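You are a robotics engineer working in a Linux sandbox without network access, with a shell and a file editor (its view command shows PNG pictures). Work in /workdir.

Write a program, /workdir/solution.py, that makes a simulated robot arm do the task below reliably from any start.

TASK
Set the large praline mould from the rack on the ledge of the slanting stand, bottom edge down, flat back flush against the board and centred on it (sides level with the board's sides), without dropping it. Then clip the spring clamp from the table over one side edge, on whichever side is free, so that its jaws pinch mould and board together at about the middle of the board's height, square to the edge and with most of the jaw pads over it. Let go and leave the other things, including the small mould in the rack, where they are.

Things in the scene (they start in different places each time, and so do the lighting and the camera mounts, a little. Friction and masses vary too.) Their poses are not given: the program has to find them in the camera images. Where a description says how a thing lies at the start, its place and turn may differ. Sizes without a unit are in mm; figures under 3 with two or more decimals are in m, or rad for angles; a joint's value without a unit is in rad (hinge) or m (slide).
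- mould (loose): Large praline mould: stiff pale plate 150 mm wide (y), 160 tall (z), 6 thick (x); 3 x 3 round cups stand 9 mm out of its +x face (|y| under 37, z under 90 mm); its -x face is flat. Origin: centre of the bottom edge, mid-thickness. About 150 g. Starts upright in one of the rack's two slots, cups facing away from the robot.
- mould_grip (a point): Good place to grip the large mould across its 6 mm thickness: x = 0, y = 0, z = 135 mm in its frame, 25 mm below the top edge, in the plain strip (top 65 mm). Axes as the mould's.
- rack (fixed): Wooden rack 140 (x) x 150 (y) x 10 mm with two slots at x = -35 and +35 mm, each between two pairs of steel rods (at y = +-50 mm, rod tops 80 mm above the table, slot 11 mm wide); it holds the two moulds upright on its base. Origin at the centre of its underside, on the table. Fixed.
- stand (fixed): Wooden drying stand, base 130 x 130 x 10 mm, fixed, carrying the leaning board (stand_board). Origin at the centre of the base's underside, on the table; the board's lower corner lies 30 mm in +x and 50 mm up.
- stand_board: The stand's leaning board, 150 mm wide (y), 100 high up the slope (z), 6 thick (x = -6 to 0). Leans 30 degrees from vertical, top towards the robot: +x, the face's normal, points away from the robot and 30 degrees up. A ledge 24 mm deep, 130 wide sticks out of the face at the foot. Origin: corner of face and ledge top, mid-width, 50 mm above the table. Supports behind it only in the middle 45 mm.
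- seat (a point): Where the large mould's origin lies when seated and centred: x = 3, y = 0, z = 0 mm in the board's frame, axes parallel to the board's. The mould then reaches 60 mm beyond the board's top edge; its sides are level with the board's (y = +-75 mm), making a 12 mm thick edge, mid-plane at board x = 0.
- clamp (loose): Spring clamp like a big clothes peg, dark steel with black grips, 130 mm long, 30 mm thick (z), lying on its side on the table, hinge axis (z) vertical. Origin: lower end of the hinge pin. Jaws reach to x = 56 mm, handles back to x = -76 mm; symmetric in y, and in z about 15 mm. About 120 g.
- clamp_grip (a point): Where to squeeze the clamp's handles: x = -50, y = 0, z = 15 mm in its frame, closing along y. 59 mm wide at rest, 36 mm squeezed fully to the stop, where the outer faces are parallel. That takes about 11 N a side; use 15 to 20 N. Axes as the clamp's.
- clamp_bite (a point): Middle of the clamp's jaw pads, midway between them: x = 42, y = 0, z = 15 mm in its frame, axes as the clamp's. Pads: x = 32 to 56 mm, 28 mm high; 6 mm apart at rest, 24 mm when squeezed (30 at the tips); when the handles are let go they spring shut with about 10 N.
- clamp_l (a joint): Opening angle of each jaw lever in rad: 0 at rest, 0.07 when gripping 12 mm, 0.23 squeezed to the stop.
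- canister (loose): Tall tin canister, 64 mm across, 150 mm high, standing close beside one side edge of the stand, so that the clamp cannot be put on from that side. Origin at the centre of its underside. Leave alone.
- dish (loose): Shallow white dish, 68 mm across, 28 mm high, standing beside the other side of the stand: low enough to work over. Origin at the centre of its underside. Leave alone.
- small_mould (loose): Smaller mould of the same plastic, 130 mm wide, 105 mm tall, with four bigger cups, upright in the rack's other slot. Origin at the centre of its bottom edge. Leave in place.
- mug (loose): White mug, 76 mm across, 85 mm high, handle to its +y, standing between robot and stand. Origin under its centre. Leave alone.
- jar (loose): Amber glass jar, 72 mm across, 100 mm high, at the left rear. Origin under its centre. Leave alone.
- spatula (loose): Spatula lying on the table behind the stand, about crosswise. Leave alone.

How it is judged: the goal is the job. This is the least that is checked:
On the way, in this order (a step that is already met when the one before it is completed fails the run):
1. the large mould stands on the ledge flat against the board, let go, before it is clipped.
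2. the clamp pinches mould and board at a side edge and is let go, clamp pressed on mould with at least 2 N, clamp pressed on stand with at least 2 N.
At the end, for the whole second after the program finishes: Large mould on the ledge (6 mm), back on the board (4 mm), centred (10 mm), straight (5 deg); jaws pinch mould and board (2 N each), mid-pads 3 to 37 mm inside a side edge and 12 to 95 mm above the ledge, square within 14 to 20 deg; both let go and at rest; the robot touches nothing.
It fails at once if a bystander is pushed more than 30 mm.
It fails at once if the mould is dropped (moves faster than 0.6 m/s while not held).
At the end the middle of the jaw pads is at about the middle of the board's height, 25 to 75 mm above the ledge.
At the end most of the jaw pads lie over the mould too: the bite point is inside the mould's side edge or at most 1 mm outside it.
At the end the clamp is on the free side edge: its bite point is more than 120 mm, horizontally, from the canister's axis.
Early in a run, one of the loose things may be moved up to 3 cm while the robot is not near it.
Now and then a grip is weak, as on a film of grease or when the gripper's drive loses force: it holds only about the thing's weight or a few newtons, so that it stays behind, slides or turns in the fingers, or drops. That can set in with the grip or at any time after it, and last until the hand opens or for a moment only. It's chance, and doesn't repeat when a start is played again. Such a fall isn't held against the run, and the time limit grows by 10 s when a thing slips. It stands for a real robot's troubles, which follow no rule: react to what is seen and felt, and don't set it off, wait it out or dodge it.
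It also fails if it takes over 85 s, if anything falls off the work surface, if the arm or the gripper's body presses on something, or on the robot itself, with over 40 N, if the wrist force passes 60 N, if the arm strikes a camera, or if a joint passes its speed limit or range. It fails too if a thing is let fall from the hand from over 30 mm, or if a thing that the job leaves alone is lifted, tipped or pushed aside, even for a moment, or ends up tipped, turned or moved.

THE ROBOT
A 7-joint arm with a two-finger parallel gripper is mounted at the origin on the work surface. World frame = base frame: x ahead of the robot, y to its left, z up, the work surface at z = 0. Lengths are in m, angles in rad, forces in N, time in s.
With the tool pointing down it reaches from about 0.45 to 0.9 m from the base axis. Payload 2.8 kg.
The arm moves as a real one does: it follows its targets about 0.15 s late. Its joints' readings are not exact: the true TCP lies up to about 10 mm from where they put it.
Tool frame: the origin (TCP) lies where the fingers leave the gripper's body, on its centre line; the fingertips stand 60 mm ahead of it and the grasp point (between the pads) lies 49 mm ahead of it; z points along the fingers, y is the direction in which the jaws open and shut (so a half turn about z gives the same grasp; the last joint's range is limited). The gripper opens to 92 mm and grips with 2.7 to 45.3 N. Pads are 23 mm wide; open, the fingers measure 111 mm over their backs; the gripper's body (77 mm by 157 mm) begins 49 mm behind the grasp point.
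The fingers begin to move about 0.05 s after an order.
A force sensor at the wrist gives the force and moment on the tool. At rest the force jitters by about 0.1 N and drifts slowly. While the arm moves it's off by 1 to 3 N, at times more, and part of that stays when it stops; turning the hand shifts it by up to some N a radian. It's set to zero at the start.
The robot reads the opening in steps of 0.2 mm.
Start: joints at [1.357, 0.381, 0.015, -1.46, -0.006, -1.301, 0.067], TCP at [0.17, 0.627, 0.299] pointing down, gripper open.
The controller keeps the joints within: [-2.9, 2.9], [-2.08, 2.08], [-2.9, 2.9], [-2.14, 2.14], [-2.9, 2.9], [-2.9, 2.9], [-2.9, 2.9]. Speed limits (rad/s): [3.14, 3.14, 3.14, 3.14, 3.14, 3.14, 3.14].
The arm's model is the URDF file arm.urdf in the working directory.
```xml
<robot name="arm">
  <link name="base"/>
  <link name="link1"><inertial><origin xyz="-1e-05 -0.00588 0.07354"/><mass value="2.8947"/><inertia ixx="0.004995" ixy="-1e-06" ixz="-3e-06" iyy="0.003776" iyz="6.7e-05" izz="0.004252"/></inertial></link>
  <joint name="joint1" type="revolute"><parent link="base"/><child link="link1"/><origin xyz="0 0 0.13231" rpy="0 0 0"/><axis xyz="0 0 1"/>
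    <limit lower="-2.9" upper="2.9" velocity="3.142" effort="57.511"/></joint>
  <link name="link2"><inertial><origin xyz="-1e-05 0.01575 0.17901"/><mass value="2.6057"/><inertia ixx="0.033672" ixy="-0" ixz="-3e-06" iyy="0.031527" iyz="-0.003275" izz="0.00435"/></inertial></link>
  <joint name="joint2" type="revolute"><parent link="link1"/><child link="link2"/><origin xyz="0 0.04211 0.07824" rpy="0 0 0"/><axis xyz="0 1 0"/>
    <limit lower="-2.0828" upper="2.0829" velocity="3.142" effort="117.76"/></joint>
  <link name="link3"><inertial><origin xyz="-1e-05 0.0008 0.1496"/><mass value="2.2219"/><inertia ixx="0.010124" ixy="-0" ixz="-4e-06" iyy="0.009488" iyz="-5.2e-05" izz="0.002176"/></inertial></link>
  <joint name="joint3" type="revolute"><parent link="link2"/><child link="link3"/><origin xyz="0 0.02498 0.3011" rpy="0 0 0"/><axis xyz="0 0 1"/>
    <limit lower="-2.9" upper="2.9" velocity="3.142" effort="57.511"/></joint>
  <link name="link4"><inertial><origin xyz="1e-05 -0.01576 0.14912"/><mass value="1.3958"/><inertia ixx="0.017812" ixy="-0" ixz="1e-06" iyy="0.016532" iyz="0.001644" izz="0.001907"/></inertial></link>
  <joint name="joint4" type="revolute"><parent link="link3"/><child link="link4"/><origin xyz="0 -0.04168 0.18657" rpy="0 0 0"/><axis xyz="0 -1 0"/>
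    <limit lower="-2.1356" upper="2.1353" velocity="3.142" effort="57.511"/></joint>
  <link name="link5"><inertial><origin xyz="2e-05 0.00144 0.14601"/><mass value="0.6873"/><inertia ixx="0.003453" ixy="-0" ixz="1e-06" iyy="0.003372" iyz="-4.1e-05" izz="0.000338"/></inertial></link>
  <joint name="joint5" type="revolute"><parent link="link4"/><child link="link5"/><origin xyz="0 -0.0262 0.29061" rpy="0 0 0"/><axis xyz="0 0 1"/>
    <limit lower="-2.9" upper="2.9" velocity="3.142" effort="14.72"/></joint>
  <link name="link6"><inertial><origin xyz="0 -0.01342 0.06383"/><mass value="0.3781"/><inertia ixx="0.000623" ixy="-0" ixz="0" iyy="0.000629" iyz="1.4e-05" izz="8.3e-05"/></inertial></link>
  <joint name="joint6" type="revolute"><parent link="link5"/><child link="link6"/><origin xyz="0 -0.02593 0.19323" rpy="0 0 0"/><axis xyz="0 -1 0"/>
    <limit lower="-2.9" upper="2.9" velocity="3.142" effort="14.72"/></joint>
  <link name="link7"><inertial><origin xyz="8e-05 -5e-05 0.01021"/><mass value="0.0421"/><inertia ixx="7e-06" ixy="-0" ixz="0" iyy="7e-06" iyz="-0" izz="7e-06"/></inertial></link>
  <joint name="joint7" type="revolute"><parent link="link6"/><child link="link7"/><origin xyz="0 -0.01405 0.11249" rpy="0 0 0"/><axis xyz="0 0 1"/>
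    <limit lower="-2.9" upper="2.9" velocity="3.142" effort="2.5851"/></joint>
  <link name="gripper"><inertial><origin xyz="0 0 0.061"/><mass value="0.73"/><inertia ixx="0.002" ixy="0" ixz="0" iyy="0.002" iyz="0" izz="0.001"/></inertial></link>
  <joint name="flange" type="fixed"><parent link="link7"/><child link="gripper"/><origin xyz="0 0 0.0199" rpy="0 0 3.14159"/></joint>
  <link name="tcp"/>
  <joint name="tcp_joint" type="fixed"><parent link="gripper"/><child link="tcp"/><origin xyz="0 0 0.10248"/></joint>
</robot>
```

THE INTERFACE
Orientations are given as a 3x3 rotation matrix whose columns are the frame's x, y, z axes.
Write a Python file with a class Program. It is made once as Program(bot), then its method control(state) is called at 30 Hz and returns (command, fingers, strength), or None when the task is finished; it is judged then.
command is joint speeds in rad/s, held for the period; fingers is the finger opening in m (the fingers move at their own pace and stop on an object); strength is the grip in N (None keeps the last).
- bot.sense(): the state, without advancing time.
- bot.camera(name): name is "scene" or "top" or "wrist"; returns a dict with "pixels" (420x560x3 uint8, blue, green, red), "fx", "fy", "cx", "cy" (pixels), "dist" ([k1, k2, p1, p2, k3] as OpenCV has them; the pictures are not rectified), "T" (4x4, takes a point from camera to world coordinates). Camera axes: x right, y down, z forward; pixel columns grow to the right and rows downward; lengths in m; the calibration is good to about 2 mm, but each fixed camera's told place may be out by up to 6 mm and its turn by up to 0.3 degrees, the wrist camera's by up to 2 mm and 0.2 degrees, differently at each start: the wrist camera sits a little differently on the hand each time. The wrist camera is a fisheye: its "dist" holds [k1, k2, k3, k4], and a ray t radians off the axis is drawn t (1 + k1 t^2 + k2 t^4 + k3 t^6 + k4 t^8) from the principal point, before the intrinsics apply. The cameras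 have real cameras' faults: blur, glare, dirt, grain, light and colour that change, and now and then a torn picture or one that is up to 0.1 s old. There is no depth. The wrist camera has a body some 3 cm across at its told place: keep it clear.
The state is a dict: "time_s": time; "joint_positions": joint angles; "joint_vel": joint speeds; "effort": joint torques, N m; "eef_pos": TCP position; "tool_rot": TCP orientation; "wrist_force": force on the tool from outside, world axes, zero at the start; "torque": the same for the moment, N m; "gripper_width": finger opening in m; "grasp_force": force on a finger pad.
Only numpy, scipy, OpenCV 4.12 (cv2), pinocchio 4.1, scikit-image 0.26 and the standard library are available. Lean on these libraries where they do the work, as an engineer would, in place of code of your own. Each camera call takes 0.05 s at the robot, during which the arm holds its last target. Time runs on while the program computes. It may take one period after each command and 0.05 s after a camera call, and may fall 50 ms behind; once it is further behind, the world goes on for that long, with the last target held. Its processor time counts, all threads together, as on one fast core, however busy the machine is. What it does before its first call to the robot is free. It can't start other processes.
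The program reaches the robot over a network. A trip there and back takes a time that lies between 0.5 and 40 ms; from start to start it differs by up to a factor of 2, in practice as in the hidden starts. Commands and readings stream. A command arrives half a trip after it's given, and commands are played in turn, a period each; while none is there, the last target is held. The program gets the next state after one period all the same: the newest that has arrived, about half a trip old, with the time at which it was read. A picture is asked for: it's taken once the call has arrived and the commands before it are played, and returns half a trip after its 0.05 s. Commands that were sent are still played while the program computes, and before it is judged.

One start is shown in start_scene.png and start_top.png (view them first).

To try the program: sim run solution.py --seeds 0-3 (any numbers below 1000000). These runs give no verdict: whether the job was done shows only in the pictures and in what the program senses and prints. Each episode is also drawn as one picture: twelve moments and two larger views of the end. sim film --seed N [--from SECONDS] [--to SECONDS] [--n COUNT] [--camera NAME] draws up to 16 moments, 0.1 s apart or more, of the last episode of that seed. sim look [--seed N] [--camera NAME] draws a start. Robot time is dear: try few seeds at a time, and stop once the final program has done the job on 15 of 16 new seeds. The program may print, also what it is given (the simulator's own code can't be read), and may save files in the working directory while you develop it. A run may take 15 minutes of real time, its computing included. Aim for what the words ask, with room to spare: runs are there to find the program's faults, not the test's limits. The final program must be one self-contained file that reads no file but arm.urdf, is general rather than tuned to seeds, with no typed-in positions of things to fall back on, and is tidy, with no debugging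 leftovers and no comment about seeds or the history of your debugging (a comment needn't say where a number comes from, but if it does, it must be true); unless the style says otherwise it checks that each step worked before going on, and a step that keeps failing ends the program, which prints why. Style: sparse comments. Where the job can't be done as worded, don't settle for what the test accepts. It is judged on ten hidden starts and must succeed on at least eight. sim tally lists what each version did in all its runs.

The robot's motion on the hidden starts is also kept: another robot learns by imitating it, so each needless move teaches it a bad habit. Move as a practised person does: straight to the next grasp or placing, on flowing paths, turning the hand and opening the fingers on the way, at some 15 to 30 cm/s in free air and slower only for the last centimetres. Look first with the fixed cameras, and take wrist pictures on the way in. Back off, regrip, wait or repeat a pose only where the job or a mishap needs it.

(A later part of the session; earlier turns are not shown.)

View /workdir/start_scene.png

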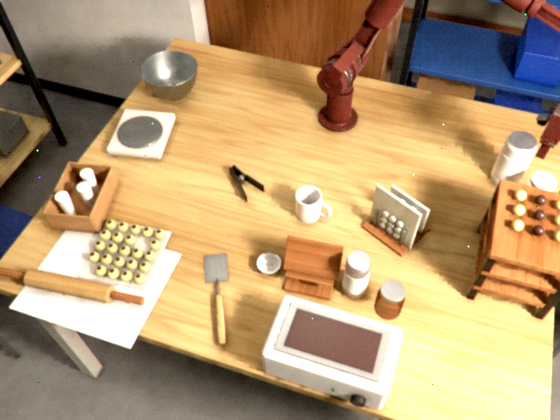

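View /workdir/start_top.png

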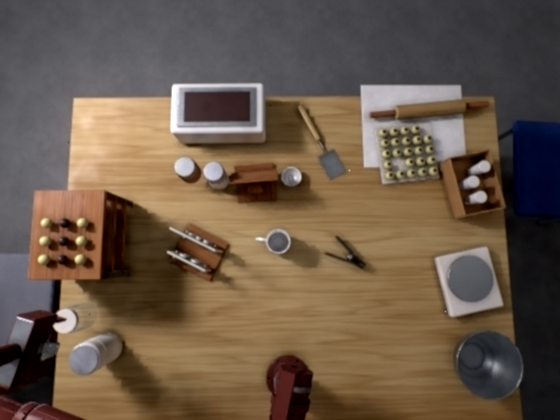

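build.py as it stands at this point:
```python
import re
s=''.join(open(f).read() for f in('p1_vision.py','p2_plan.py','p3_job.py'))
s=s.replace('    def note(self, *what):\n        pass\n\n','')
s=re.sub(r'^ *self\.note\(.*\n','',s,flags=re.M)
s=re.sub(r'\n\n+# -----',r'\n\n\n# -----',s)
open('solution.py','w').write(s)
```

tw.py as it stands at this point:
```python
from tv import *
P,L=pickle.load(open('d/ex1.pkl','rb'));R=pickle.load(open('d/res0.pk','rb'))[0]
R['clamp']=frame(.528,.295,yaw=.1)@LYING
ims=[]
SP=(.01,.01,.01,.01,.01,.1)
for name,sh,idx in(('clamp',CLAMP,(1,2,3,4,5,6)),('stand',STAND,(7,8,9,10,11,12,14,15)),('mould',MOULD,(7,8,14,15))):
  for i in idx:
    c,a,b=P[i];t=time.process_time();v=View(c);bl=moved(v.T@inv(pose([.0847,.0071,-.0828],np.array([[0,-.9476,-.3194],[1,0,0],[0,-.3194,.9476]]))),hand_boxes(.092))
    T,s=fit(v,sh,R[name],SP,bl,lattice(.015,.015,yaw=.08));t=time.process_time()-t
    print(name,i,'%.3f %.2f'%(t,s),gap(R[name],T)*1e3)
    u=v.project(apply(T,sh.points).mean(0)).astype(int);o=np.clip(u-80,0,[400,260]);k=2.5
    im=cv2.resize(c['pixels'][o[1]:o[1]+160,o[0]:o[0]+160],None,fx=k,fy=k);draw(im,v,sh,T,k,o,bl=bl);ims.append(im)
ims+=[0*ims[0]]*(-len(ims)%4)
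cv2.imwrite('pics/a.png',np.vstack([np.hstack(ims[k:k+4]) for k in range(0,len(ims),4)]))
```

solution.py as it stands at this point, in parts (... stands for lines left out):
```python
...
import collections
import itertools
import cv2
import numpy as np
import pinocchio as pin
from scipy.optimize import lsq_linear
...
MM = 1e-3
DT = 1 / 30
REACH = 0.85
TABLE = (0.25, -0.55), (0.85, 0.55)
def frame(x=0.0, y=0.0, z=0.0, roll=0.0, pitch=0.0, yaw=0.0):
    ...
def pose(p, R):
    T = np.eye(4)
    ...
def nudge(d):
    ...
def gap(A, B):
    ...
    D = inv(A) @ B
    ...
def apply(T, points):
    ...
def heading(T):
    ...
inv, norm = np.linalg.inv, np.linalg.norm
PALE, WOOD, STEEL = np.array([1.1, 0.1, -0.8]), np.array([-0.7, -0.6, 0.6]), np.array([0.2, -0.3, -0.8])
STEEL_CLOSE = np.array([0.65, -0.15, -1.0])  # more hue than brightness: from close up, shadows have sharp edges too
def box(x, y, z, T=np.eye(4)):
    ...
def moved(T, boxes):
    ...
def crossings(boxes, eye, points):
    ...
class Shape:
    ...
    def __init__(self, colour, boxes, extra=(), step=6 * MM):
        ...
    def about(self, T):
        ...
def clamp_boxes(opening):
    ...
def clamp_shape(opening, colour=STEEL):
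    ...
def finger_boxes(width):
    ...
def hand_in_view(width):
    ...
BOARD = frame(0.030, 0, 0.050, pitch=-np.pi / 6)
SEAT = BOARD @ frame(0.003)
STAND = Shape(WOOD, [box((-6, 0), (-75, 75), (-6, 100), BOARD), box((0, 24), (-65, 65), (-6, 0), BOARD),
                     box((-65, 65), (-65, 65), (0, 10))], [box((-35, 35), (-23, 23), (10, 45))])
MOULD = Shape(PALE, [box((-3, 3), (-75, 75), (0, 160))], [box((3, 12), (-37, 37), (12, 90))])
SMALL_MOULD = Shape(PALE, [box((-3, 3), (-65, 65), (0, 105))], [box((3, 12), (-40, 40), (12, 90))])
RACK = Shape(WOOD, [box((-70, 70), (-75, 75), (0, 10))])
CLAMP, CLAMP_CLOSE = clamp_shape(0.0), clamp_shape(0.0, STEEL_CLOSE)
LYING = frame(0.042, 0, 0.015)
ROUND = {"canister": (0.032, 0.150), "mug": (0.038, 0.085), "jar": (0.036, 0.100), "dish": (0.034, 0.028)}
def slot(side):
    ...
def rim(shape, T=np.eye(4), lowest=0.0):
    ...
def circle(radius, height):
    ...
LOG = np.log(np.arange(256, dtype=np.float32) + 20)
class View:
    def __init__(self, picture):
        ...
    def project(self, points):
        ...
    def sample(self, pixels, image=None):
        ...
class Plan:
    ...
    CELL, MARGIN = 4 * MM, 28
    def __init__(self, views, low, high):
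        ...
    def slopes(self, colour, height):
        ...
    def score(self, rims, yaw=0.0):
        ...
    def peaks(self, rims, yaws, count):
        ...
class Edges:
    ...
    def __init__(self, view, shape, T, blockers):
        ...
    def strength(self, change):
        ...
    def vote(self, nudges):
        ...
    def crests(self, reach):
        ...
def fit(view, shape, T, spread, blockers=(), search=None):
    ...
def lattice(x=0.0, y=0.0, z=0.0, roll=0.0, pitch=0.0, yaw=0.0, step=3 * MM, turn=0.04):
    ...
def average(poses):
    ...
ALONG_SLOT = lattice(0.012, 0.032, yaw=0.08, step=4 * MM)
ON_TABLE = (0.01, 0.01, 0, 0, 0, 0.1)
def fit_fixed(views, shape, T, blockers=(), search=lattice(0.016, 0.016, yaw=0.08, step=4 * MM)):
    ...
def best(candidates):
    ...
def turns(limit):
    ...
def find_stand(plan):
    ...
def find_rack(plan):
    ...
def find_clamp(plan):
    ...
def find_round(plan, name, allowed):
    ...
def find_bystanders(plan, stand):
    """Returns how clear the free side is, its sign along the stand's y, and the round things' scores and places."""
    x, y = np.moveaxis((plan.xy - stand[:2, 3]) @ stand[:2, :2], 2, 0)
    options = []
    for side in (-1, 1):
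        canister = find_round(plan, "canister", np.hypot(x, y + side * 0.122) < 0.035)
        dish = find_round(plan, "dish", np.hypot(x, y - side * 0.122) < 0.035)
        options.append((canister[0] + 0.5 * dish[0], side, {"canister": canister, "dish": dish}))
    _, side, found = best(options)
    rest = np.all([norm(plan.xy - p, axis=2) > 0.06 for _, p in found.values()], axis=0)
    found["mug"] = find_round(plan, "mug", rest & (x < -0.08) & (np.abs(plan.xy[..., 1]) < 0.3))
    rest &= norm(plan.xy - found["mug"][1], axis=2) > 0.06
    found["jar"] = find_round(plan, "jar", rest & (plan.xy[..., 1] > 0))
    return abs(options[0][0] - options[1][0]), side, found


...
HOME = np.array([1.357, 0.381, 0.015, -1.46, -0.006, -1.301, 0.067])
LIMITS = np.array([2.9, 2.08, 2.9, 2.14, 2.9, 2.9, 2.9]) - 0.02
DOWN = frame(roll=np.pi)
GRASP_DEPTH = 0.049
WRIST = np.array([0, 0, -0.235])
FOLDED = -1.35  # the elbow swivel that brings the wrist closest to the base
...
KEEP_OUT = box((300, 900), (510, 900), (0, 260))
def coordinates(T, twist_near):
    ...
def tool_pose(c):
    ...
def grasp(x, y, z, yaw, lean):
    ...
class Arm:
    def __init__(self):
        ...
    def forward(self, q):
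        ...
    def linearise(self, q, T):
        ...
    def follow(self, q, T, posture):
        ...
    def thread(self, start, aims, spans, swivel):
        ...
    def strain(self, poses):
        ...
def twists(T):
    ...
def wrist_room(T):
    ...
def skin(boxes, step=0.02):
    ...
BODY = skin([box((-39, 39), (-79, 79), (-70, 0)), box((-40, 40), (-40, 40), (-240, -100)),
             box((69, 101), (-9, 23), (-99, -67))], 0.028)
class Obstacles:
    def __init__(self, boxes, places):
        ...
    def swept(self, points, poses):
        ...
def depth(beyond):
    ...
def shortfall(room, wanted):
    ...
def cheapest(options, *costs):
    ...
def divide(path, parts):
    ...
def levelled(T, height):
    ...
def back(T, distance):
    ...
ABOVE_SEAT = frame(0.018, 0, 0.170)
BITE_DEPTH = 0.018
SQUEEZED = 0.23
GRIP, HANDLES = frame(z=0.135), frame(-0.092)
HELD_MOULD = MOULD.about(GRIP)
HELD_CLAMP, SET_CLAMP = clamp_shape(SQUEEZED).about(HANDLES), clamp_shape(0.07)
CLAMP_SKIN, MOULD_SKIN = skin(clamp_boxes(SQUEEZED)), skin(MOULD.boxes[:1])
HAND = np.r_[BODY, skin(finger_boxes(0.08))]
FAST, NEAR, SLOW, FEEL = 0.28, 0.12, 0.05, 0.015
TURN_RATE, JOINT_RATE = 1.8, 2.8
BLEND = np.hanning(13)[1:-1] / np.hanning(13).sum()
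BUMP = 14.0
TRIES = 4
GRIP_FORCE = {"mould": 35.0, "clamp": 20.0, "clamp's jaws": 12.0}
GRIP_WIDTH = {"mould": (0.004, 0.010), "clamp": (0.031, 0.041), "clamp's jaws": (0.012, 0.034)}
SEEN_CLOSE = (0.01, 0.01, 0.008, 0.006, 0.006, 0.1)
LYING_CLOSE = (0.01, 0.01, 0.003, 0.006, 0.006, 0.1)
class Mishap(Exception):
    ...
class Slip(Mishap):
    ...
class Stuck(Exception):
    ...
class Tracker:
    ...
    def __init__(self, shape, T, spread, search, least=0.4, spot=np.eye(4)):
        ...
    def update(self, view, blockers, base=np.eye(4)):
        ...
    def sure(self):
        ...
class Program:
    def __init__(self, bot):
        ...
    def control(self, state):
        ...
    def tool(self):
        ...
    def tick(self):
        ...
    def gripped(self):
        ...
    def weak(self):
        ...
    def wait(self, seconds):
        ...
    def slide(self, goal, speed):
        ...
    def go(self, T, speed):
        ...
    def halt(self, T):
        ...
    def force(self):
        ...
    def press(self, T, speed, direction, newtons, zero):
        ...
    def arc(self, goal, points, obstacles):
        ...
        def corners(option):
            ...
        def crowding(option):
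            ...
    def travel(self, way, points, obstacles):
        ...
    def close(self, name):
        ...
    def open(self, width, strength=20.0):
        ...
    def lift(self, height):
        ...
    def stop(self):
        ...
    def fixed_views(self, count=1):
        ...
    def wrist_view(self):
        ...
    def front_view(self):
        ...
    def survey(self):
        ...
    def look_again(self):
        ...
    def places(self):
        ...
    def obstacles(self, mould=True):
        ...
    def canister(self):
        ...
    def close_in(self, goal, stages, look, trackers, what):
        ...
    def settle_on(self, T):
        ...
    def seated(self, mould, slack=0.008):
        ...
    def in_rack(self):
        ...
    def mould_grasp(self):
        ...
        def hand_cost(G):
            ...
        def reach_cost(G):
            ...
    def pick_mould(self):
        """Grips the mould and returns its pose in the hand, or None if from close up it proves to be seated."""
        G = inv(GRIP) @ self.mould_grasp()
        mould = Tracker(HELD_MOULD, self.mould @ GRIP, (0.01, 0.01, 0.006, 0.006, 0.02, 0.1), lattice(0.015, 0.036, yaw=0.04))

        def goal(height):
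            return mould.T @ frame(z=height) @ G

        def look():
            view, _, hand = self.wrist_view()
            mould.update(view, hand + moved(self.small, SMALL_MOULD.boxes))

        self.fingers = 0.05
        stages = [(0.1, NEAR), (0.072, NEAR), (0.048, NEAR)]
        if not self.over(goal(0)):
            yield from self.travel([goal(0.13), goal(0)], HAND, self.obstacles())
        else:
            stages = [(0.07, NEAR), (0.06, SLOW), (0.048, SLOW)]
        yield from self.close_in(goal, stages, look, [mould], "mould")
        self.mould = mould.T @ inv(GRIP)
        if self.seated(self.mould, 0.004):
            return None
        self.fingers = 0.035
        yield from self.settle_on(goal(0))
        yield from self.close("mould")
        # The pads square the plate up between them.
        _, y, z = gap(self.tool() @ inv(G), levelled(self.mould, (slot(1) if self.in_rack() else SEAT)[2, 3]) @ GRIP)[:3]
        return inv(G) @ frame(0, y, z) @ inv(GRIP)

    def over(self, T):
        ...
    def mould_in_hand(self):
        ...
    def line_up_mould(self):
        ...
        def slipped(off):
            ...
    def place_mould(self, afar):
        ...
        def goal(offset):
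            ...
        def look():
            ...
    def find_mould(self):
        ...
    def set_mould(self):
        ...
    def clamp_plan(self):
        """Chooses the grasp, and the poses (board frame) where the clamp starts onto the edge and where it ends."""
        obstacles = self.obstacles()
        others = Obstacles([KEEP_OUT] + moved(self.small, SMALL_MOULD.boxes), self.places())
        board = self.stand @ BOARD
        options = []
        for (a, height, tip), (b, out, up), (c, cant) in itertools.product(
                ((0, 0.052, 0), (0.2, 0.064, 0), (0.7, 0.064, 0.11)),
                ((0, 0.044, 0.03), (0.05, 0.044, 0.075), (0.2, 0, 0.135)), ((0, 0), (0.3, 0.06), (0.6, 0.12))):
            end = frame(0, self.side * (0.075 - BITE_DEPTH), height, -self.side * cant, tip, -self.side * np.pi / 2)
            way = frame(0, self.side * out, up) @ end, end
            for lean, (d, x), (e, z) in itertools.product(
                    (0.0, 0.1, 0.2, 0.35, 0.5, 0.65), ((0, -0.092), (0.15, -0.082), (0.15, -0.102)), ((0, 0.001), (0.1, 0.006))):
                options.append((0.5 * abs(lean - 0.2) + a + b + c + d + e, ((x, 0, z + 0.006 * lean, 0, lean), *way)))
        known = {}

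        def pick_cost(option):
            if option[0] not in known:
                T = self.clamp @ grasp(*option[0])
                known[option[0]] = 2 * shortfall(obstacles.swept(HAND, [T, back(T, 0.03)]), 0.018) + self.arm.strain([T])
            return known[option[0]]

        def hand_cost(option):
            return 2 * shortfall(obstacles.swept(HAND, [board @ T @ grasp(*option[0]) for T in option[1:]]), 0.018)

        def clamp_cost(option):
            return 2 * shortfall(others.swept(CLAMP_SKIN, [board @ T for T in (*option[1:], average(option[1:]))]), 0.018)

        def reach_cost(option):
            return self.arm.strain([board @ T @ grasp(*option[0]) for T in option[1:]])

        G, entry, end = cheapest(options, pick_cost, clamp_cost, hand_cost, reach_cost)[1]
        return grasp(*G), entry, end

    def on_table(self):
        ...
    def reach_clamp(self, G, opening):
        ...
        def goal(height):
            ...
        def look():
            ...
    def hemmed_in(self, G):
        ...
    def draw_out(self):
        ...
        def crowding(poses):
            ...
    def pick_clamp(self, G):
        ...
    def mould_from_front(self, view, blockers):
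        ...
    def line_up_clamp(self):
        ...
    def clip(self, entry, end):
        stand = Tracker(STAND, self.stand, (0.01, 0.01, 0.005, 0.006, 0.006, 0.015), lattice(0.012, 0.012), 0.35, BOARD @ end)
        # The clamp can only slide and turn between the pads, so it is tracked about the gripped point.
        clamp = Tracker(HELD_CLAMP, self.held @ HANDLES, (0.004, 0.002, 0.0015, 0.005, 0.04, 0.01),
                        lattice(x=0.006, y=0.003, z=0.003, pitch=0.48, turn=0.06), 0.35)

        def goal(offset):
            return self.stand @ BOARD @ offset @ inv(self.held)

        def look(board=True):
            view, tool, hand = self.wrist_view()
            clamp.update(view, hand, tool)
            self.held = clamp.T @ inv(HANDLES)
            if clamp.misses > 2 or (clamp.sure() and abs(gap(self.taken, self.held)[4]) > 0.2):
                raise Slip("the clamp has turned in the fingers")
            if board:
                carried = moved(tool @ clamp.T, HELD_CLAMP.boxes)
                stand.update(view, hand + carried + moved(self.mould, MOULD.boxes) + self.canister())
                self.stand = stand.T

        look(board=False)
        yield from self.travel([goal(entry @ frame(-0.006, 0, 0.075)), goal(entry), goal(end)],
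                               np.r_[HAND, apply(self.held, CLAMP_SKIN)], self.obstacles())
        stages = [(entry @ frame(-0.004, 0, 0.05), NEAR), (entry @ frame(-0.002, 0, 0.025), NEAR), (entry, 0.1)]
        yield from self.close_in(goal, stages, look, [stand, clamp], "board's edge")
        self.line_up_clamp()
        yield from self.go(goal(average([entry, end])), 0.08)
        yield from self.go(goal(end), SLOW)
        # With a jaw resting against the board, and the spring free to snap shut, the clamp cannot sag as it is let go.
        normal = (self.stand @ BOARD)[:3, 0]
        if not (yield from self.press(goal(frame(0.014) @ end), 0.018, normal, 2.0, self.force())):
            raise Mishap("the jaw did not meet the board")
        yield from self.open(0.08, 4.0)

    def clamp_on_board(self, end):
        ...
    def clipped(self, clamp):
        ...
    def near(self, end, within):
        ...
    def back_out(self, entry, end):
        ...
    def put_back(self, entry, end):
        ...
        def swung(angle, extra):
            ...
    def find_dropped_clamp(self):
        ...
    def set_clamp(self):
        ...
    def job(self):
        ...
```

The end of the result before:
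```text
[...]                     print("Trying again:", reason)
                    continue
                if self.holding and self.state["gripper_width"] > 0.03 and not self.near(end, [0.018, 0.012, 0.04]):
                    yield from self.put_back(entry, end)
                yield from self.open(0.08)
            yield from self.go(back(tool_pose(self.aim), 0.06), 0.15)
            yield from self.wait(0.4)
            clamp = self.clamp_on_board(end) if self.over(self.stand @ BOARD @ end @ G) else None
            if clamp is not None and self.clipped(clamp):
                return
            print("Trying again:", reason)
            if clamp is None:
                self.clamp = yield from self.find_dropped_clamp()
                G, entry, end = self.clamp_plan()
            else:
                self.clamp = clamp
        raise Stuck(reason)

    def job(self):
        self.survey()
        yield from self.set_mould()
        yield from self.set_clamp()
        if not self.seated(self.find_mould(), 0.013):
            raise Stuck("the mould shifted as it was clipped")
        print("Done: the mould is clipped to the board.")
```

```bash
cd /workdir; export OMP_NUM_THREADS=1; python3 - <<'E'
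s=open('p3_job.py').read()
i=s.index('        options = []\n        for (a, height');j=s.index('        known = {}')
s=s[:i]+'''        # Each choice leads with its penalty.
        heights = (0, 0.052, 0), (0.2, 0.064, 0), (0.7, 0.064, 0.11)
        entries = (0, 0.044, 0.03), (0.05, 0.044, 0.075), (0.2, 0, 0.135)
        cants = (0, 0), (0.3, 0.06), (0.6, 0.12)
        grips = [(0.5 * abs(lean - 0.2) + a + b, (x, 0, z + 0.006 * lean, 0, lean))
                 for lean in (0.0, 0.1, 0.2, 0.35, 0.5, 0.65)
                 for a, x in ((0, -0.092), (0.15, -0.082), (0.15, -0.102)) for b, z in ((0, 0.001), (0.1, 0.006))]
        options = []
        for (a, height, tip), (b, out, up), (c, cant) in itertools.product(heights, entries, cants):
            end = frame(0, self.side * (0.075 - BITE_DEPTH), height, -self.side * cant, tip, -self.side * np.pi / 2)
            entry = frame(0, self.side * out, up) @ end
            options += [(a + b + c + d, (grip, entry, end)) for d, grip in grips]
'''+s[j:]
s=s.replace('''        mould = Tracker(HELD_MOULD, self.mould @ GRIP, (0.01, 0.01, 0.006, 0.006, 0.02, 0.1), lattice(0.015, 0.036, yaw=0.04))
''','''        mould = Tracker(HELD_MOULD, self.mould @ GRIP, (0.01, 0.01, 0.006, 0.006, 0.02, 0.1),
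                        lattice(0.015, 0.036, yaw=0.04))
''').replace('''        stand = Tracker(STAND, self.stand, (0.01, 0.01, 0.005, 0.006, 0.006, 0.015), lattice(0.012, 0.012), 0.35, BOARD @ end)
''','''        stand = Tracker(STAND, self.stand, (0.01, 0.01, 0.005, 0.006, 0.006, 0.015), lattice(0.012, 0.012),
                        0.35, BOARD @ end)
''')
open('p3_job.py','w').write(s)
E
python3 build.py; python3 mock.py 0 2 16 | grep -c Done; sim run solution.py --seeds 100-107
```

```text
3
seed 100: ran (24.28 s, 0.94 s of it while the program computed)
  peaks (forces smoothed over 0.04 s; joint_speed as a share of its limit): {'wrist_N': 5.69, 'joint_speed': 0.43}
  printed:
    Done: the mould is clipped to the board.
seed 101: ran (24.37 s, 1.01 s of it while the program computed)
  peaks (forces smoothed over 0.04 s; joint_speed as a share of its limit): {'wrist_N': 10.85, 'joint_speed': 0.58}
  printed:
    Done: the mould is clipped to the board.
seed 102: ran (21.42 s, 0.97 s of it while the program computed)
  peaks (forces smoothed over 0.04 s; joint_speed as a share of its limit): {'wrist_N': 5.52, 'joint_speed': 0.62}
  printed:
    Done: the mould is clipped to the board.
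seed 103: ran (26.31 s, 0.95 s of it while the program computed)
  peaks (forces smoothed over 0.04 s; joint_speed as a share of its limit): {'wrist_N': 11.3, 'joint_speed': 0.61}
  printed:
    Done: the mould is clipped to the board.
seed 104: ran (27.12 s, 1.02 s of it while the program computed)
  peaks (forces smoothed over 0.04 s; joint_speed as a share of its limit): {'wrist_N': 13.89, 'joint_speed': 0.62}
  printed:
    Done: the mould is clipped to the board.
seed 105: ran (26.82 s, 0.97 s of it while the program computed)
  peaks (forces smoothed over 0.04 s; joint_speed as a share of its limit): {'wrist_N': 7.71, 'joint_speed': 0.44}
  printed:
    Done: the mould is clipped to the board.
seed 106: ran (24.75 s, 0.9 s of it while the program computed)
  peaks (forces smoothed over 0.04 s; joint_speed as a share of its limit): {'wrist_N': 9.21, 'joint_speed': 0.6}
  printed:
    Done: the mould is clipped to the board.
seed 107: ran (22.5 s, 0.98 s of it while the program computed)
  peaks (forces smoothed over 0.04 s; joint_speed as a share of its limit): {'wrist_N': 7.6, 'joint_speed': 0.61}
  printed:
    Done: the mould is clipped to the board.
seed 100 drawn, picture: /workdir/pics/film_92_100.png
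seed 101 drawn, picture: /workdir/pics/film_92_101.png
seed 102 drawn, picture: /workdir/pics/film_92_102.png
seed 103 drawn, picture: /workdir/pics/film_92_103.png
seed 104 drawn, picture: /workdir/pics/film_92_104.png
seed 105 drawn, picture: /workdir/pics/film_92_105.png
seed 106 drawn, picture: /workdir/pics/film_92_106.png
seed 107 drawn, picture: /workdir/pics/film_92_107.png
8 run
```

```bash
cd /workdir; sim tally | tail -2; sim film --seed 100 --from 23 --n 1 --camera scene; python3 -c "
import cv2,numpy as np
ims=[]
for s in range(100,108):
    im=cv2.imread(f'pics/film_92_{s}.png');a=cv2.resize(im[490:640,960:1160],None,fx=2,fy=2,interpolation=cv2.INTER_CUBIC)
    b=im[675:975,150:450];c=np.hstack([a,b]);cv2.putText(c,str(s),(5,20),0,.7,(255,0,0),2);ims.append(c)
cv2.imwrite('pics/a.png',np.vstack([np.hstack(ims[j:j+2]) for j in range(0,8,2)]))"
```

View /workdir/pics/a.png

```text
version 13, dev.py: 3 runs, on seeds 4,12-13; peak wrist force 17 N, highest fall 0 mm, largest shift of a thing to be left alone 0 mm
version 14, solution.py as it stands: 8 runs, on seeds 100-107; peak wrist force 14 N, highest fall 0 mm, largest shift of a thing to be left alone 0 mm
picture: /workdir/pics/part_13_100.png
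```

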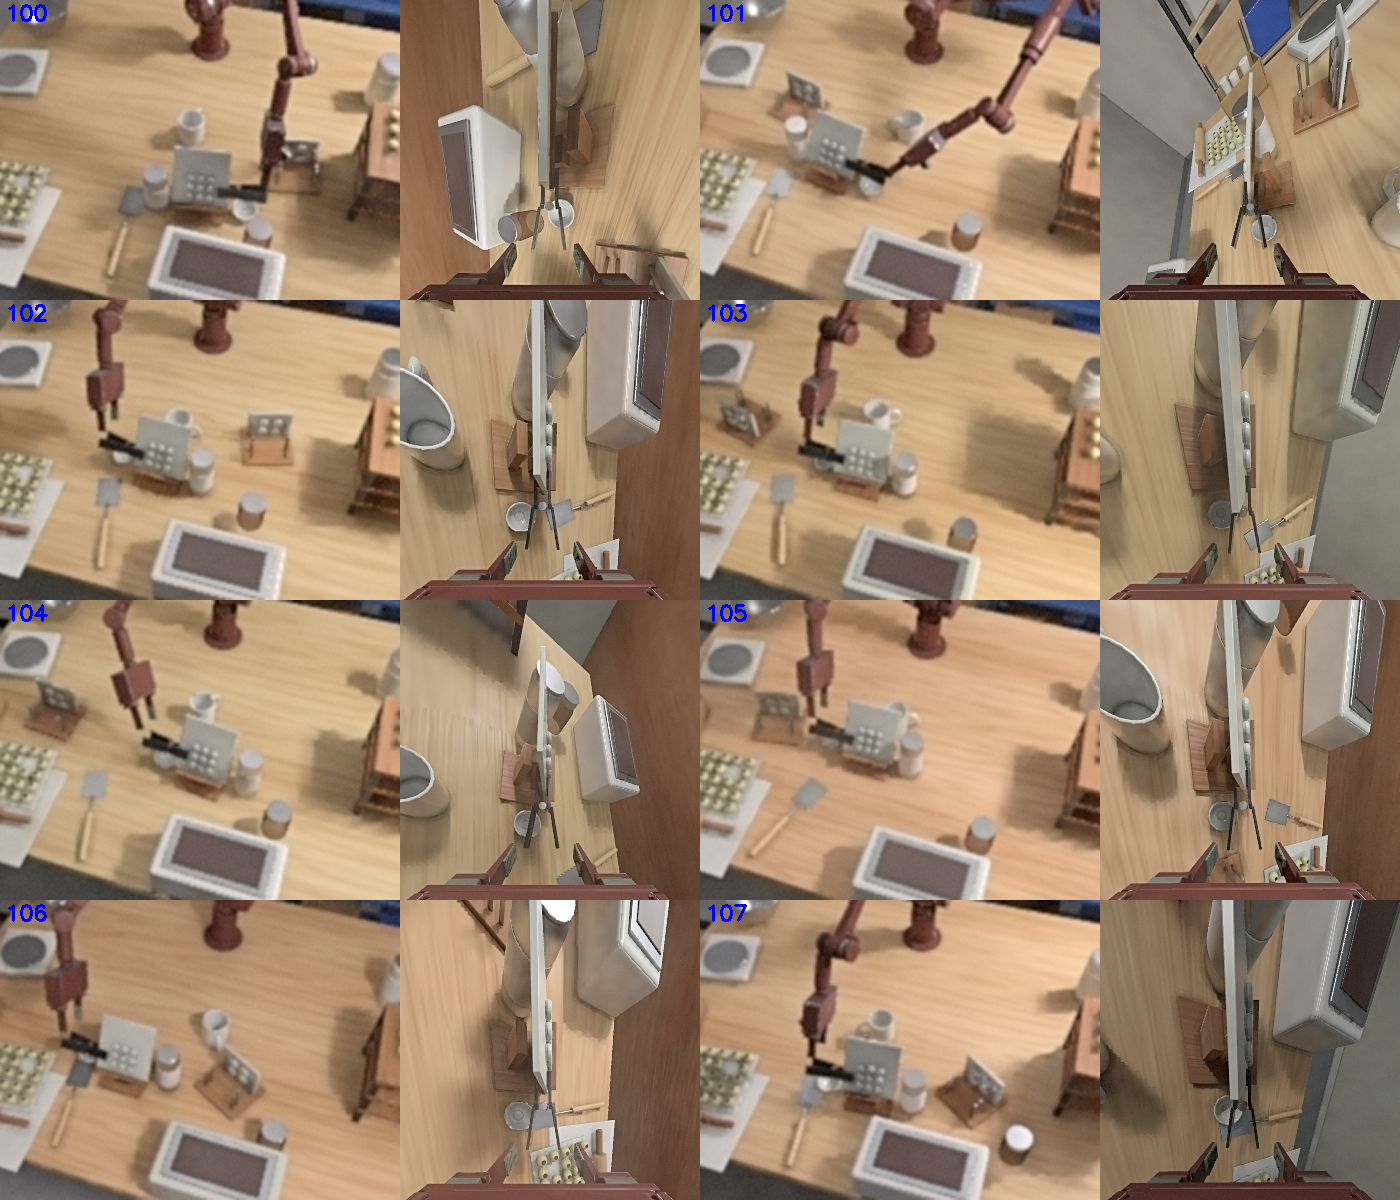

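```bash
cd /workdir; sim run solution.py --seeds 108-115 | sed 's/ (forces.*limit)//' | grep -v printed; sim tally | tail -1; python3 -c "
import cv2,glob,numpy as np
ims=[]
for s in range(108,116):
    im=cv2.imread(glob.glob(f'pics/film_*_{s}.png')[0]);a=cv2.resize(im[490:640,960:1160],None,fx=2,fy=2,interpolation=cv2.INTER_CUBIC)
    b=im[675:975,150:450];c=np.hstack([a,b]);cv2.putText(c,str(s),(5,20),0,.7,(255,0,0),2);ims.append(c)
cv2.imwrite('pics/a.png',np.vstack([np.hstack(ims[j:j+2]) for j in range(0,8,2)]))"
```

View /workdir/pics/a.png

```text
seed 108: ran (24.76 s, 0.98 s of it while the program computed)
  peaks: {'wrist_N': 5.89, 'joint_speed': 0.45}
    Done: the mould is clipped to the board.
seed 109: ran (27.67 s, 1.03 s of it while the program computed)
  peaks: {'wrist_N': 6.76, 'joint_speed': 0.4}
    Trying again: the grip was weak
    Trying again: the grip was weak
    Done: the mould is clipped to the board.
seed 110: ran (22.15 s, 0.96 s of it while the program computed)
  peaks: {'wrist_N': 6.79, 'joint_speed': 0.54}
    Done: the mould is clipped to the board.
seed 111: ran (23.7 s, 0.95 s of it while the program computed)
  peaks: {'wrist_N': 11.13, 'joint_speed': 0.61}
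    Done: the mould is clipped to the board.
seed 112: ran (23.77 s, 1.03 s of it while the program computed)
  peaks: {'wrist_N': 6.72, 'joint_speed': 0.52}
    Done: the mould is clipped to the board.
seed 113: ran (25.39 s, 0.95 s of it while the program computed)
  peaks: {'wrist_N': 12.17, 'joint_speed': 0.62}
    Done: the mould is clipped to the board.
seed 114: ran (25.37 s, 0.93 s of it while the program computed)
  peaks: {'wrist_N': 7.48, 'joint_speed': 0.45}
    Done: the mould is clipped to the board.
seed 115: ran (21.55 s, 0.99 s of it while the program computed)
  peaks: {'wrist_N': 14.31, 'joint_speed': 0.4}
    Done: the mould is clipped to the board.
seed 108 drawn, picture: /workdir/pics/film_100_108.png
seed 109 drawn, picture: /workdir/pics/film_100_109.png
seed 110 drawn, picture: /workdir/pics/film_100_110.png
seed 111 drawn, picture: /workdir/pics/film_100_111.png
seed 112 drawn, picture: /workdir/pics/film_100_112.png
seed 113 drawn, picture: /workdir/pics/film_100_113.png
seed 114 drawn, picture: /workdir/pics/film_100_114.png
seed 115 drawn, picture: /workdir/pics/film_100_115.png
8 run
version 14, solution.py as it stands: 16 runs, on seeds 100-115; peak wrist force 14 N, highest fall 0 mm, largest shift of a thing to be left alone 0 mm
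```

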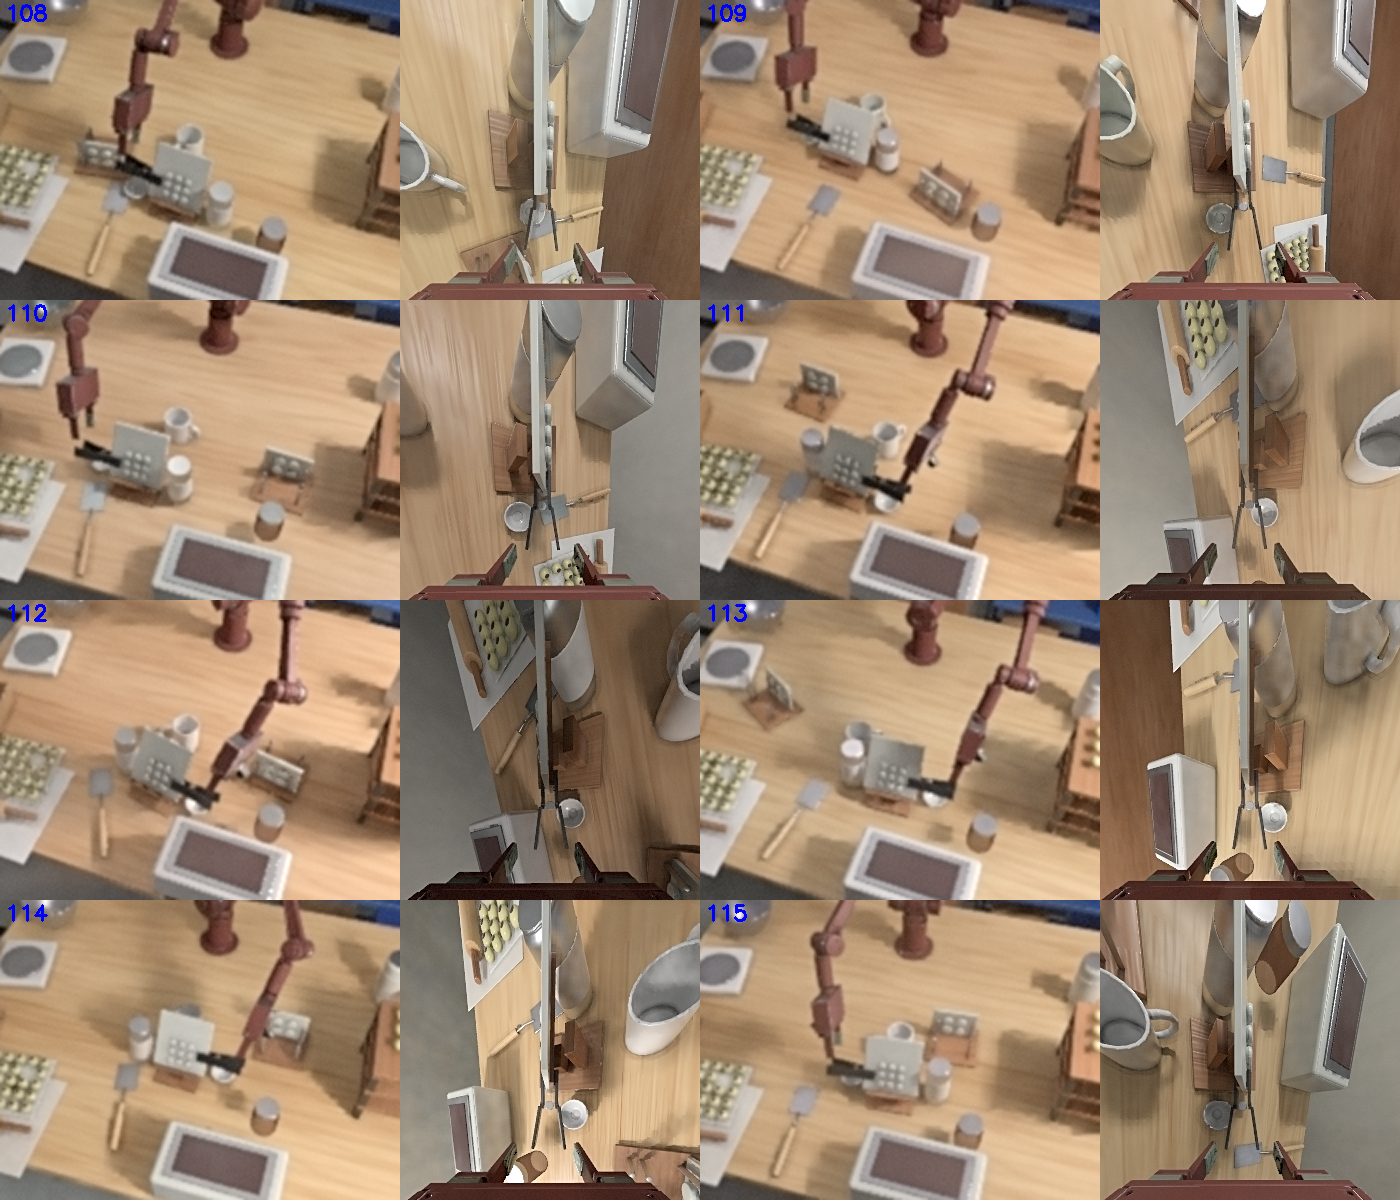

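```bash
cd /workdir; a=$(sim film --seed 111 --from 23.5 --n 1 --camera scene | awk '{print $2}'); b=$(sim film --seed 109 --from 6 --to 13.5 --n 16 --camera wrist | awk '{print $2}'); python3 -c "
import cv2,numpy as np
a=cv2.imread('$a');print(a.shape);h,w=a.shape[:2]
a=cv2.resize(a[int(.42*h):int(.72*h),int(.33*w):int(.63*w)],(800,600),interpolation=cv2.INTER_CUBIC);cv2.imwrite('pics/a.png',a);cv2.imwrite('pics/b.png',cv2.imread('$b'))"; grep -nE 'note|seed|print|open\(' solution.py | grep -v 'self.open'; grep -n '#' solution.py
```

View /workdir/pics/a.png

View /workdir/pics/b.png

```text
(450, 1200, 3)
637:            print("Stopped:", reason)
768:    def open(self, width, strength=20.0):
1035:            print("Trying again:", reason)
1289:                    print("Trying again:", reason)
1299:            print("Trying again:", reason)
1313:        print("Done: the mould is clipped to the board.")
48:# ---------------------------------------------------------------- shapes
50:# Weights on log blue, green and red that rise from the background into each material.
52:STEEL_CLOSE = np.array([0.65, -0.15, -1.0])  # more hue than brightness: from close up, shadows have sharp edges too
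152:# ---------------------------------------------------------------- vision
218:        # The cameras may disagree by a cell or two.
245:        # Only an outline against another material has a known sense.
382:# ---------------------------------------------------------------- arm and planning
389:FOLDED = -1.35  # the elbow swivel that brings the wrist closest to the base
390:# Workcell limit: the hand stays out of the bench's far left, which is furnished.
501:# The gripper's body, the wrist and the wrist camera.
571:# ---------------------------------------------------------------- the job
620:        self.aim = np.r_[coordinates(self.arm.forward(self.q), 0.0), self.q]  # the tool's aim, then the arm's posture
626:        self.drift = np.eye(4)  # from where the fixed cameras put things to where the arm finds them
646:    # ---- moving
793:    # ---- looking
881:    # ---- the mould
930:        # The pads square the plate up between them.
1038:    # ---- the clamp
1045:        # Each choice leads with its penalty.
1135:        # Squeezing centres the clamp between the pads and rolls it a little forward.
1162:        # The clamp can only slide and turn between the pads, so it is tracked about the gripped point.
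1188:        # With a jaw resting against the board, and the spring free to snap shut, the clamp cannot sag as it is let go.
```

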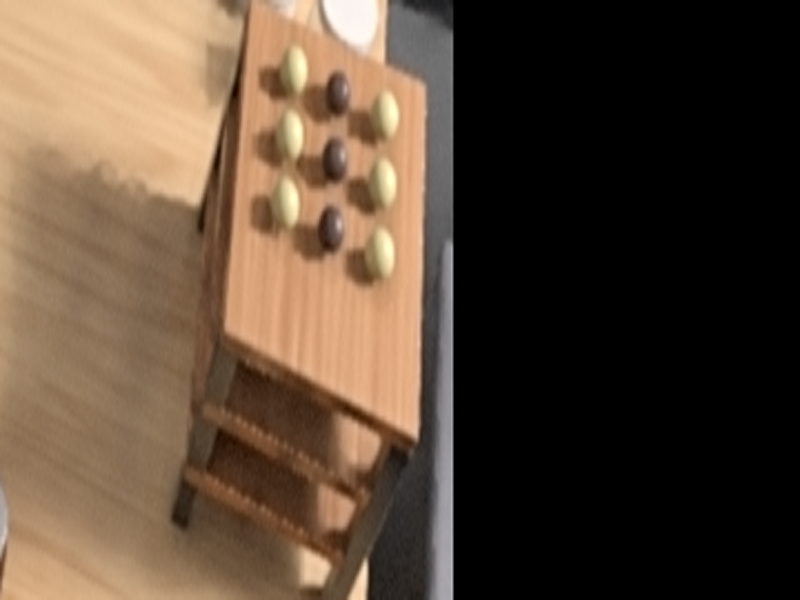

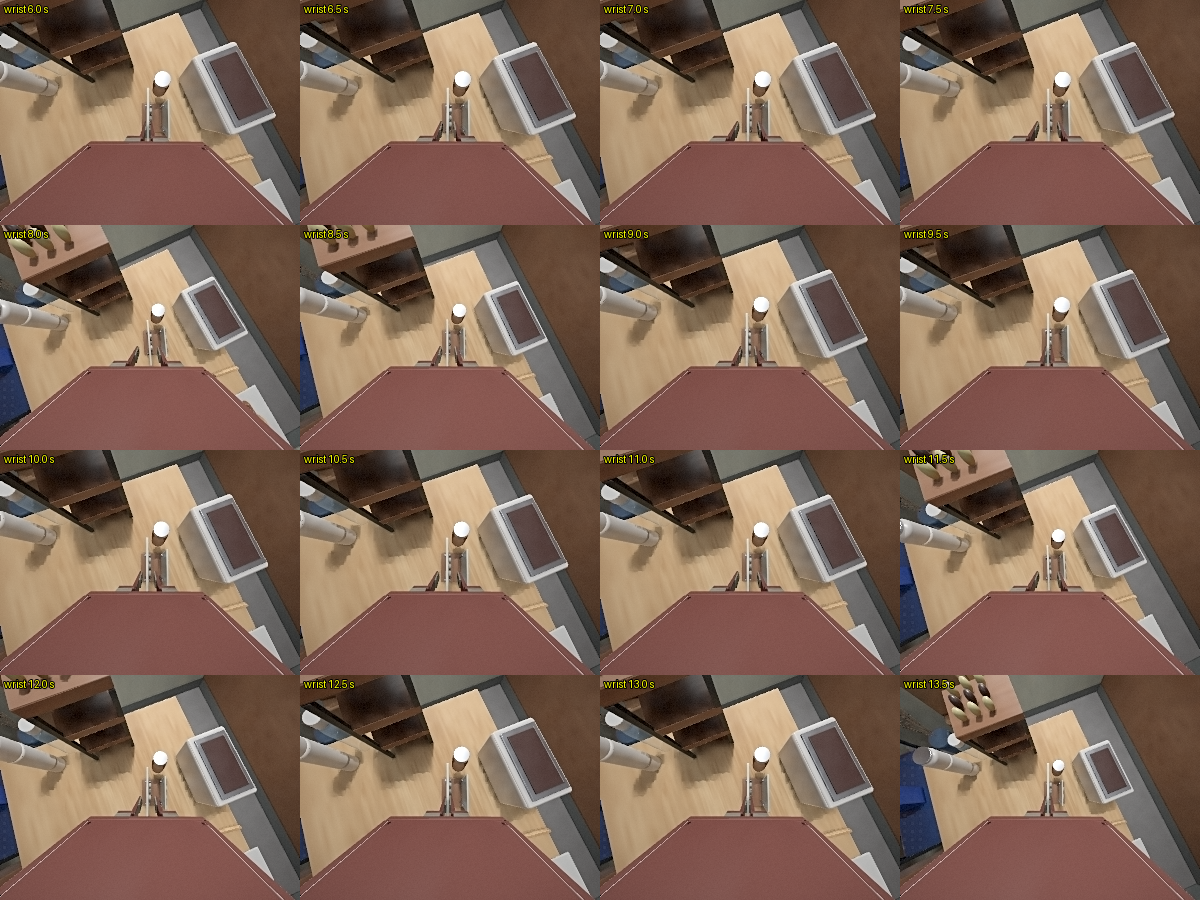

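```bash
cd /workdir; python3 -c "
import cv2,glob
a=cv2.imread(sorted(glob.glob('pics/part_*_111.png'))[-1])
cv2.imwrite('pics/a.png',cv2.resize(a[190:310,200:360],(960,720),interpolation=cv2.INTER_CUBIC))"; sim tally | tail -6
```

View /workdir/pics/a.png

```text
version 9, dev.py: 8 runs, on seeds 9-16; peak wrist force 18 N, highest fall 0 mm, largest shift of a thing to be left alone 4 mm
version 10, dev.py: 4 runs, on seeds 1,8-10; peak wrist force 21 N, highest fall 136 mm, largest shift of a thing to be left alone 2 mm
version 11, dev.py: 4 runs, on seeds 2,4,6,16; peak wrist force 12 N, highest fall 0 mm, largest shift of a thing to be left alone 0 mm
version 12, dev.py: 4 runs, on seeds 4,11-13; peak wrist force 22 N, highest fall 16 mm, largest shift of a thing to be left alone 20 mm
version 13, dev.py: 3 runs, on seeds 4,12-13; peak wrist force 17 N, highest fall 0 mm, largest shift of a thing to be left alone 0 mm
version 14, solution.py as it stands: 16 runs, on seeds 100-115; peak wrist force 14 N, highest fall 0 mm, largest shift of a thing to be left alone 0 mm
```

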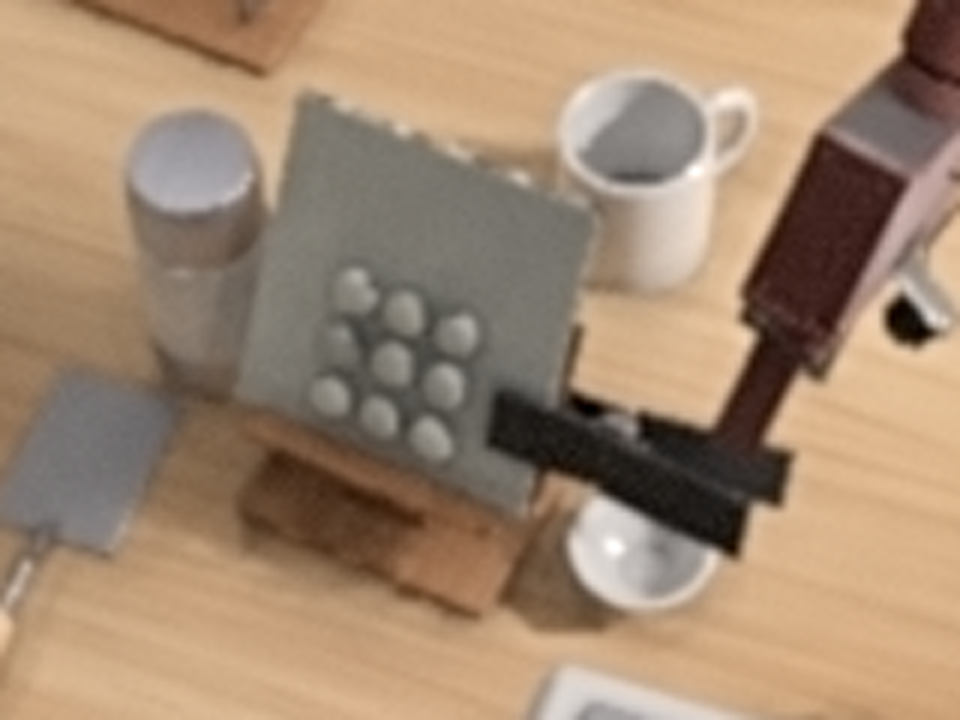

